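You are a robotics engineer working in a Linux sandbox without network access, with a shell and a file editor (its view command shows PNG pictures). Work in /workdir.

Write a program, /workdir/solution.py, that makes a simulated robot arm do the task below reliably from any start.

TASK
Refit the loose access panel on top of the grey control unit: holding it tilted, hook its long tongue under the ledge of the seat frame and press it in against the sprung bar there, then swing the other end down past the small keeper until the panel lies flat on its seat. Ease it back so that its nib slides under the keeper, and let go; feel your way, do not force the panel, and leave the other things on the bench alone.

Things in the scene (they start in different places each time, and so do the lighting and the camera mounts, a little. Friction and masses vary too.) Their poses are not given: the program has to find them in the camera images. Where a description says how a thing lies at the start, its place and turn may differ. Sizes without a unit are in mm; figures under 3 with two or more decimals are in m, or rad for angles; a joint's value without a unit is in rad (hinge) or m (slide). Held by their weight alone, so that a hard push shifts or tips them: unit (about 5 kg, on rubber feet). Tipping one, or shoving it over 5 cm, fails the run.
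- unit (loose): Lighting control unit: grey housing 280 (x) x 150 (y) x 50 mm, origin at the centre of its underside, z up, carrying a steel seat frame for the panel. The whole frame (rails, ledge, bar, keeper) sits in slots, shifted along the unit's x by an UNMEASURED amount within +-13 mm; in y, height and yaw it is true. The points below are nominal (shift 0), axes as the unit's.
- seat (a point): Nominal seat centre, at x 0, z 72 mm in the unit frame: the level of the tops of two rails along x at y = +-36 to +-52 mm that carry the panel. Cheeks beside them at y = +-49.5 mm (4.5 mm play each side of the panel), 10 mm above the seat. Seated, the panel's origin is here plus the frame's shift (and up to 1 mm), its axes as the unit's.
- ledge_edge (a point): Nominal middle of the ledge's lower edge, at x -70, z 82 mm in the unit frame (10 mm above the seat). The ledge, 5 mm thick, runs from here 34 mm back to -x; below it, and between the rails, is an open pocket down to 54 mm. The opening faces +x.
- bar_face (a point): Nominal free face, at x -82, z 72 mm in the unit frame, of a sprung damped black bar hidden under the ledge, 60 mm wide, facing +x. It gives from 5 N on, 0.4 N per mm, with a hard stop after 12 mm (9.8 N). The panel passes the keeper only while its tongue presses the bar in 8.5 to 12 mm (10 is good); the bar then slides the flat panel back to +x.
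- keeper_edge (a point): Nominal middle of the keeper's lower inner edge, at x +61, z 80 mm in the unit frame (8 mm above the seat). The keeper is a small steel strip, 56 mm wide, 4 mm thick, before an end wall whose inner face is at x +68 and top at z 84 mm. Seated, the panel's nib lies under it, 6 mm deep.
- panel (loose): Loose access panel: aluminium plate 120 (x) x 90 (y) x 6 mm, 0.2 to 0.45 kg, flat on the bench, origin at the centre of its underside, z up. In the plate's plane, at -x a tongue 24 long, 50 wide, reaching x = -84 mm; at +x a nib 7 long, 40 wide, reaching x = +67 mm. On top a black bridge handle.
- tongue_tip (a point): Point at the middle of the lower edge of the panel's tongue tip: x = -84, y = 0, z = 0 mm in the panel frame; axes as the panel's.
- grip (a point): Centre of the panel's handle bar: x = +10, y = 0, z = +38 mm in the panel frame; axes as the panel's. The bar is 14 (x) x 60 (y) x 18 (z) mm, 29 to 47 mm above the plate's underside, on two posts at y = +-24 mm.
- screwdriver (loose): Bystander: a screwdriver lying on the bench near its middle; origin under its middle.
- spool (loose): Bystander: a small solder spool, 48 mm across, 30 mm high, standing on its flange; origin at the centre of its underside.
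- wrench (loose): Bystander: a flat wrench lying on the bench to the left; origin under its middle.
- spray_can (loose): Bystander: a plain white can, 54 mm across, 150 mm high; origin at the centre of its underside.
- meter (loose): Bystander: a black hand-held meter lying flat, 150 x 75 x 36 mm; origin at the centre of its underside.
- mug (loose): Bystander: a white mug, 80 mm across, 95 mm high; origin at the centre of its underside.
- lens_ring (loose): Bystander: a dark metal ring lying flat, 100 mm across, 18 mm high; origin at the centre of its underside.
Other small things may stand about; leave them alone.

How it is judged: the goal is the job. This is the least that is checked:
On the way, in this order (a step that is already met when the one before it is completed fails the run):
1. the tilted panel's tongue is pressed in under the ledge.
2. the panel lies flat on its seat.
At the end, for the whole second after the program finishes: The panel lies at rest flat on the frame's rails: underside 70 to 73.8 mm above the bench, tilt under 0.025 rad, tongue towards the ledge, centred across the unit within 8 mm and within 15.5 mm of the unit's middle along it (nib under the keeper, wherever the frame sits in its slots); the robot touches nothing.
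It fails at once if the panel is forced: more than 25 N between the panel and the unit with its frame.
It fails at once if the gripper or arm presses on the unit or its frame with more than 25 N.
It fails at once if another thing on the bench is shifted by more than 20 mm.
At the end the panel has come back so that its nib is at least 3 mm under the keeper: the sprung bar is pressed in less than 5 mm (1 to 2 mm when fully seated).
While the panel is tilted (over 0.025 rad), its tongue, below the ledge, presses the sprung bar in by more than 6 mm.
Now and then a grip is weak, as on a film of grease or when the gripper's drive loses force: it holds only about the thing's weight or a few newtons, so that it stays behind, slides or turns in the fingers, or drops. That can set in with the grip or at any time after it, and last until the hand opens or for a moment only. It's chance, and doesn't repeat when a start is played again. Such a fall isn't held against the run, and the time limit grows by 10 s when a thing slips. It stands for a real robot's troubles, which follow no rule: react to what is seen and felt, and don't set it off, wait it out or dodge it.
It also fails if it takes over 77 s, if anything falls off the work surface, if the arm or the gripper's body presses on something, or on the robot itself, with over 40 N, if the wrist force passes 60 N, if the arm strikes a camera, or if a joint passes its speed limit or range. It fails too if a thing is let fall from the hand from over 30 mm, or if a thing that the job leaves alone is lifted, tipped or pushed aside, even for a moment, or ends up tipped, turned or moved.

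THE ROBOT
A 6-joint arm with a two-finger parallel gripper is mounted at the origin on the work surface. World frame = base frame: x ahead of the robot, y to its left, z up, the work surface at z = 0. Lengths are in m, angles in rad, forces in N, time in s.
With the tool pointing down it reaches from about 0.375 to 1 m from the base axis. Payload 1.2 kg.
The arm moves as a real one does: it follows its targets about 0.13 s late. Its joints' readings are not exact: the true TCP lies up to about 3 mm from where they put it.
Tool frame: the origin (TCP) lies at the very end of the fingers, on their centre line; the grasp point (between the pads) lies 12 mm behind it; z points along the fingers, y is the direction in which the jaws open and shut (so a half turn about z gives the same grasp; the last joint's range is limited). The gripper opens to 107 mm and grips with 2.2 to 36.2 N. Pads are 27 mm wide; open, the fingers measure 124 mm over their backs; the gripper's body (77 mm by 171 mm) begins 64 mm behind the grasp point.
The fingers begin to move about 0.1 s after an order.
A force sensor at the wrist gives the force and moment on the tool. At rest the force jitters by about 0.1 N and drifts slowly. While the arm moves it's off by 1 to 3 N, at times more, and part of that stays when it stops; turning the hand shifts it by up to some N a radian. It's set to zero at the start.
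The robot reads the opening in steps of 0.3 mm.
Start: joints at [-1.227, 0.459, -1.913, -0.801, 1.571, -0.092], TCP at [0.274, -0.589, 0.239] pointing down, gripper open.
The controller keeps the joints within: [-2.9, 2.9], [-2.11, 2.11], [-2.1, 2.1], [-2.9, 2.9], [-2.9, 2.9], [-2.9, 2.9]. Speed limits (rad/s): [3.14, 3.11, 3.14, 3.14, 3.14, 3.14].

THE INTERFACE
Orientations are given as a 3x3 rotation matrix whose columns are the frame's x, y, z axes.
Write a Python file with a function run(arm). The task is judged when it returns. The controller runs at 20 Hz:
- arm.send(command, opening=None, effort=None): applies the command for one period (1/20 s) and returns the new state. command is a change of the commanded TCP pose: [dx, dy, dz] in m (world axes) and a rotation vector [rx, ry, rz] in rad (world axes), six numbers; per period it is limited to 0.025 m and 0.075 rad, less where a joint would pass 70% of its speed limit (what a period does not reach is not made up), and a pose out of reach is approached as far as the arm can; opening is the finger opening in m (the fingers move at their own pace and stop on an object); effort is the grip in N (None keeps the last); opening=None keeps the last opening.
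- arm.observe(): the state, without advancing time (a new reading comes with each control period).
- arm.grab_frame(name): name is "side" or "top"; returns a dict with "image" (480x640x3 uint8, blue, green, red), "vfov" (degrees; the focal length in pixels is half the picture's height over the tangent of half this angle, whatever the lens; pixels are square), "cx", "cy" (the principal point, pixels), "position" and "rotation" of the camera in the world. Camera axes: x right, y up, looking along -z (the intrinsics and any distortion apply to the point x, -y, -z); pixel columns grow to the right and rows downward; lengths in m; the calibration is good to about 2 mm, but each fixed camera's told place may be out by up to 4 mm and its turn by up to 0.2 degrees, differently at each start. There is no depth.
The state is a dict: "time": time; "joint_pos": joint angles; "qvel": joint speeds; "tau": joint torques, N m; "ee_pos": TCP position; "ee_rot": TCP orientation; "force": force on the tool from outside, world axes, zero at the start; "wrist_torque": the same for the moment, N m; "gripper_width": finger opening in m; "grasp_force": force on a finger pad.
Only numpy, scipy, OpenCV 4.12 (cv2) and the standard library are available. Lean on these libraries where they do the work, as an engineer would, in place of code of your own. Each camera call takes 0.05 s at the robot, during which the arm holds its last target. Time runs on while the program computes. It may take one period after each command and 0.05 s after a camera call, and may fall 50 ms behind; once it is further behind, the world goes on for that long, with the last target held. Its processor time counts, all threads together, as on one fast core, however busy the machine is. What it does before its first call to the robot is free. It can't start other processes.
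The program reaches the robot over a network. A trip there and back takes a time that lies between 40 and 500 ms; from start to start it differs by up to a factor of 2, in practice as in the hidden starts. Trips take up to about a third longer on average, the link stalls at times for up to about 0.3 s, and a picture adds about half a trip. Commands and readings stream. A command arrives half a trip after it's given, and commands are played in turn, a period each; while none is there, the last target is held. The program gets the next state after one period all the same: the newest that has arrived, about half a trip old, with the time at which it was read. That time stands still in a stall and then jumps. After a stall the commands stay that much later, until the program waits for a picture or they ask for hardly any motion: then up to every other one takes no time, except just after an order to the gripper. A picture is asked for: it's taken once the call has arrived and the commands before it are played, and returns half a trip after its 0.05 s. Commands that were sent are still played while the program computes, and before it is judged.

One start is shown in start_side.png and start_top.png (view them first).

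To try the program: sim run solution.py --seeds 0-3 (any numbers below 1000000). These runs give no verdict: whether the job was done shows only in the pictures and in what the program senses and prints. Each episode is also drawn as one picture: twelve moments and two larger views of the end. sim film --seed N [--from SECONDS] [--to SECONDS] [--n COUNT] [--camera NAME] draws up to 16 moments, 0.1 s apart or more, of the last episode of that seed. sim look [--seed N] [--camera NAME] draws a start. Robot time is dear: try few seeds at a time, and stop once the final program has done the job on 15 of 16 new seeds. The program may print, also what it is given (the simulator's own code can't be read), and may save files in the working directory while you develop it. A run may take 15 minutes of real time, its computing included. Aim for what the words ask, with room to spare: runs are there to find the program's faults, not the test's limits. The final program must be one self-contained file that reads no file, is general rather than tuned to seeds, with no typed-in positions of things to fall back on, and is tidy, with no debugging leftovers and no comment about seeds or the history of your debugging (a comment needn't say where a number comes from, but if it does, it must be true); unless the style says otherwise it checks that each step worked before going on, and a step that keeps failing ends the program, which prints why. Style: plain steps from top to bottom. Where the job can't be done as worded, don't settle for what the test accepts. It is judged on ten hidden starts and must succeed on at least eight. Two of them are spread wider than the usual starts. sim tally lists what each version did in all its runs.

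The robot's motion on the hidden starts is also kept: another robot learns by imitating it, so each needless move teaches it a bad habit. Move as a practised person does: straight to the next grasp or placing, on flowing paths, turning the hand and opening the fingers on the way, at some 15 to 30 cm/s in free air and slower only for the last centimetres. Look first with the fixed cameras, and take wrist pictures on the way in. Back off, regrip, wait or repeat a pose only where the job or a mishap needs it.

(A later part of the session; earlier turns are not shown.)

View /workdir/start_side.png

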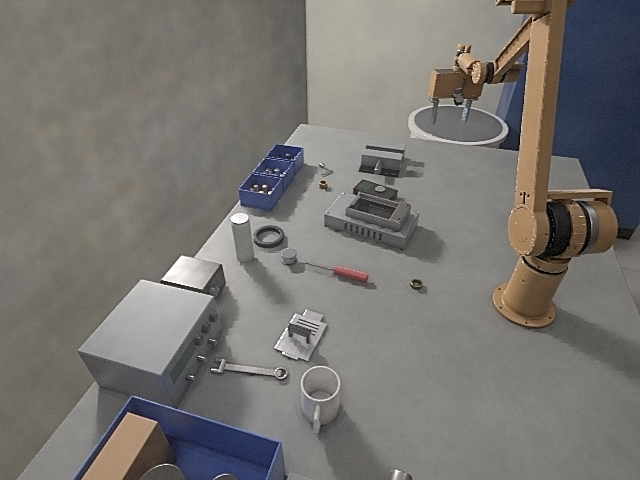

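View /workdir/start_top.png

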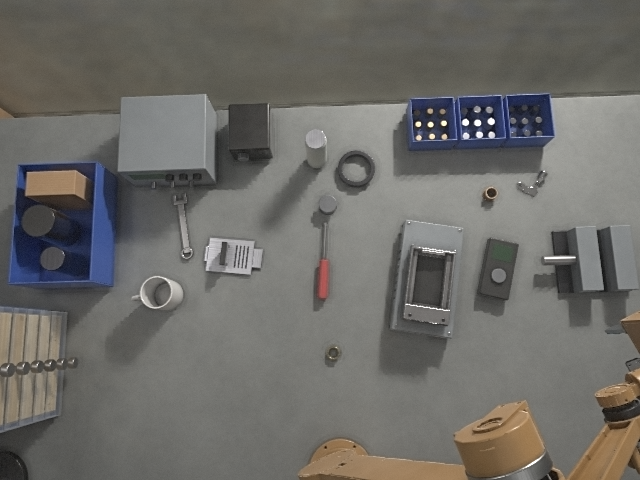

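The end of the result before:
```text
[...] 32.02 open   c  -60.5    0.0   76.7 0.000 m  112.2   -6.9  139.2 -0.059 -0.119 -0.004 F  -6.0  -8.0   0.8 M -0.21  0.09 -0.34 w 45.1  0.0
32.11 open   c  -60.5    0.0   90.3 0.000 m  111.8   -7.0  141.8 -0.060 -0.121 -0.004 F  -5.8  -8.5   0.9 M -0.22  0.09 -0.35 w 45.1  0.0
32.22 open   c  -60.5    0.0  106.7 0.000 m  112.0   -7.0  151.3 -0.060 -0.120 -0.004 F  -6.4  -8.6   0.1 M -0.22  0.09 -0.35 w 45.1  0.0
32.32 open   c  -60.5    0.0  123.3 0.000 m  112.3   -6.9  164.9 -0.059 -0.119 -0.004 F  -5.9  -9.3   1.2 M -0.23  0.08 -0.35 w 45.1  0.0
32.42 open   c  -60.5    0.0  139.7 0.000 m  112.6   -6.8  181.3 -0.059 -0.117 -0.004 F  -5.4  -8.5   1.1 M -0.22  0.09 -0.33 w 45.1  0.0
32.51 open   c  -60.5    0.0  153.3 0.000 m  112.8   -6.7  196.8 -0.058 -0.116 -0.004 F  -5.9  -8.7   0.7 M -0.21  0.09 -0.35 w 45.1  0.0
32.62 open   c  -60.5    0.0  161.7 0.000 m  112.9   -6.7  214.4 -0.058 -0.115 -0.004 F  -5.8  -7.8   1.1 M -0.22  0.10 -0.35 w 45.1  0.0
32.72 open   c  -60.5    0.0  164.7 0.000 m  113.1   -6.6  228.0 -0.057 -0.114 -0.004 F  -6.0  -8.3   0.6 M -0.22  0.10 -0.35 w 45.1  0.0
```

```bash
cd /workdir; cat > dev/kin.py <<'E'
import pickle,numpy as np
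from scipy.spatial.transform import Rotation as Ro
from scipy.optimize import least_squares
np.set_printoptions(precision=4,suppress=True,linewidth=150)
L,Pc,I=pickle.load(open('data/e0.pkl','rb'))
for s in L[:200:6]: print(s['joint_pos'],s['ee_pos'],np.hypot(*s['ee_pos'][:2]).round(3))
Q=np.array([s['joint_pos'] for s in L]);P=np.array([s['ee_pos'] for s in L]);R=np.array([s['ee_rot'] for s in L])
import itertools
ax={'x':[1,0,0],'y':[0,1,0],'z':[0,0,1]}
best=[]
for c in itertools.product([(a,s) for a in 'xyz' for s in(1,-1)],repeat=5):
    if c[0][0]!='y' or c[1][0]!='y': continue
    A=[np.array([0,0,1.])]+[np.array(ax[a])*s for a,s in c]
    r=Ro.identity(len(Q[::10]))
    for j in range(6): r=r*Ro.from_rotvec(Q[::10,j:j+1]*A[j])
    e=r.inv()*Ro.from_matrix(R[::10]); best.append(((e*e.mean().inv()).magnitude().max(),c,A,e.mean().as_matrix()))
best.sort(key=lambda b:b[0]); 
for b in best[:3]: print(b[0],b[1],b[3])
A=best[0][2]; r=Ro.identity(len(Q)); M=[np.tile(np.eye(3),(len(Q),1,1))]
for j in range(6): r=r*Ro.from_rotvec(Q[:,j:j+1]*A[j]); M.append(r.as_matrix())
M=np.concatenate(M,2).reshape(-1,21); x=np.linalg.lstsq(M,P.ravel(),rcond=1e-7)[0]; print(x.reshape(7,3),np.abs(M@x-P.ravel()).max())
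E
python3 dev/kin.py
```

View /workdir/pics/film_9_6.png

```text
[-1.2274  0.4591 -1.9133 -0.8     1.5708 -0.0924] [ 0.2743 -0.5889  0.2379] 0.65
[-1.2195  0.4555 -1.9262 -0.811   1.5708 -0.1172] [ 0.2776 -0.5831  0.2365] 0.646
[-1.1795  0.4361 -1.9752 -0.8423  1.571  -0.2082] [ 0.2942 -0.5558  0.2335] 0.629
[-1.1121  0.4142 -2.0487 -0.8929  1.5709 -0.3618] [ 0.3197 -0.512   0.2253] 0.604
[-0.9928  0.3966 -2.1001 -0.9198  1.5707 -0.5718] [ 0.3674 -0.4536  0.22  ] 0.584
[-0.8603  0.3965 -2.1008 -0.9077  1.5669 -0.7694] [ 0.4215 -0.3993  0.218 ] 0.581
[-0.7207  0.4064 -2.1008 -0.9085  1.5614 -0.9597] [ 0.4719 -0.3375  0.2124] 0.58
[-0.5858  0.4248 -2.1009 -0.9254  1.5557 -1.1364] [ 0.5146 -0.2735  0.2042] 0.583
[-0.4403  0.4557 -2.0943 -0.9519  1.55   -1.3271] [ 0.555  -0.2002  0.1925] 0.59
[-0.3576  0.5277 -2.0965 -1.0322  1.5471 -1.4362] [ 0.5791 -0.1579  0.161 ] 0.6
[-0.353   0.6499 -2.1017 -1.1515  1.5464 -1.4425] [ 0.5867 -0.1579  0.1034] 0.608
[-0.3524  0.7332 -2.102  -1.2318  1.5461 -1.4421] [ 0.5894 -0.1586  0.0646] 0.61
[-0.3519  0.7672 -2.1022 -1.2657  1.5459 -1.4417] [ 0.5898 -0.1585  0.0489] 0.611
[-0.3518  0.7697 -2.1022 -1.2692  1.5459 -1.4416] [ 0.5901 -0.1585  0.0479] 0.611
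[-0.3518  0.7704 -2.1022 -1.2692  1.5459 -1.4416] [ 0.5899 -0.1585  0.0475] 0.611
[-0.3518  0.7706 -2.1022 -1.2692  1.5459 -1.4416] [ 0.5899 -0.1585  0.0474] 0.611
[-0.3518  0.7702 -2.1022 -1.2679  1.5459 -1.4415] [ 0.5897 -0.1584  0.0474] 0.611
[-0.3518  0.7129 -2.0997 -1.2058  1.5459 -1.4415] [ 0.589  -0.1581  0.0738] 0.61
[-0.3518  0.5955 -2.0791 -1.072   1.5459 -1.4415] [ 0.5898 -0.1584  0.1317] 0.611
[-0.3272  0.5031 -2.0806 -0.9959  1.5443 -1.4366] [ 0.5863 -0.1418  0.1758] 0.603
[-0.2154  0.4596 -2.1017 -0.9952  1.5371 -1.4075] [ 0.5902 -0.0753  0.1941] 0.595
[-0.0892  0.431  -2.1018 -0.9928  1.5266 -1.3686] [ 0.5959 -0.0028  0.2108] 0.596
[ 0.0412  0.4091 -2.1018 -1.0012  1.5132 -1.3257] [0.5941 0.072  0.2253] 0.598
[ 0.1718  0.3965 -2.1018 -1.0233  1.4973 -1.2821] [0.5851 0.1462 0.2369] 0.603
[ 0.2378  0.4232 -2.1019 -1.0671  1.4876 -1.2595] [0.5824 0.1842 0.2285] 0.611
[ 0.2397  0.4828 -2.1018 -1.1182  1.4865 -1.2565] [0.5891 0.1868 0.2011] 0.618
[ 0.2408  0.4962 -2.1018 -1.1338  1.4864 -1.2561] [0.5911 0.188  0.1955] 0.62
[ 0.2411  0.4962 -2.1019 -1.1341  1.4864 -1.2561] [0.5911 0.1882 0.1956] 0.62
[ 0.2411  0.4963 -2.1021 -1.1341  1.4864 -1.2561] [0.591  0.1881 0.1954] 0.62
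[ 0.2411  0.4989 -2.1021 -1.1367  1.4864 -1.256 ] [0.5913 0.1883 0.1943] 0.621
[ 0.2414  0.5111 -2.1022 -1.1473  1.4863 -1.2557] [0.5924 0.1887 0.1885] 0.622
[ 0.2417  0.5232 -2.1022 -1.1588  1.4862 -1.2554] [0.5937 0.1891 0.183 ] 0.623
[ 0.2418  0.53   -2.1022 -1.1647  1.4862 -1.2552] [0.5943 0.1893 0.1799] 0.624
[ 0.2419  0.5335 -2.1022 -1.1687  1.4861 -1.2551] [0.5947 0.1895 0.1783] 0.624
1.0735345726716592e-15 (('y', 1), ('y', -1), ('y', 1), ('z', 1), ('y', -1)) [[-0. -1. -0.]
 [-0.  0. -1.]
 [ 1. -0. -0.]]
0.07348937348008797 (('y', 1), ('y', -1), ('y', 1), ('y', 1), ('z', 1)) [[-0.9979 -0.0008  0.0653]
 [ 0.003  -0.9994  0.0332]
 [ 0.0652  0.0333  0.9973]]
0.07348937348008851 (('y', 1), ('y', -1), ('y', 1), ('y', -1), ('z', -1)) [[ 0.9994 -0.0008 -0.0333]
 [-0.003  -0.9979 -0.0652]
 [-0.0332  0.0653 -0.9973]]
[[ 0.     -0.      0.1318]
 [ 0.      0.015   0.1318]
 [ 0.      0.015   0.5184]
 [ 0.      0.015   0.3792]
 [ 0.      0.015   0.0769]
 [-0.     -0.1089  0.0769]
 [-0.     -0.1089  0.    ]] 1.0269562977782698e-15
```

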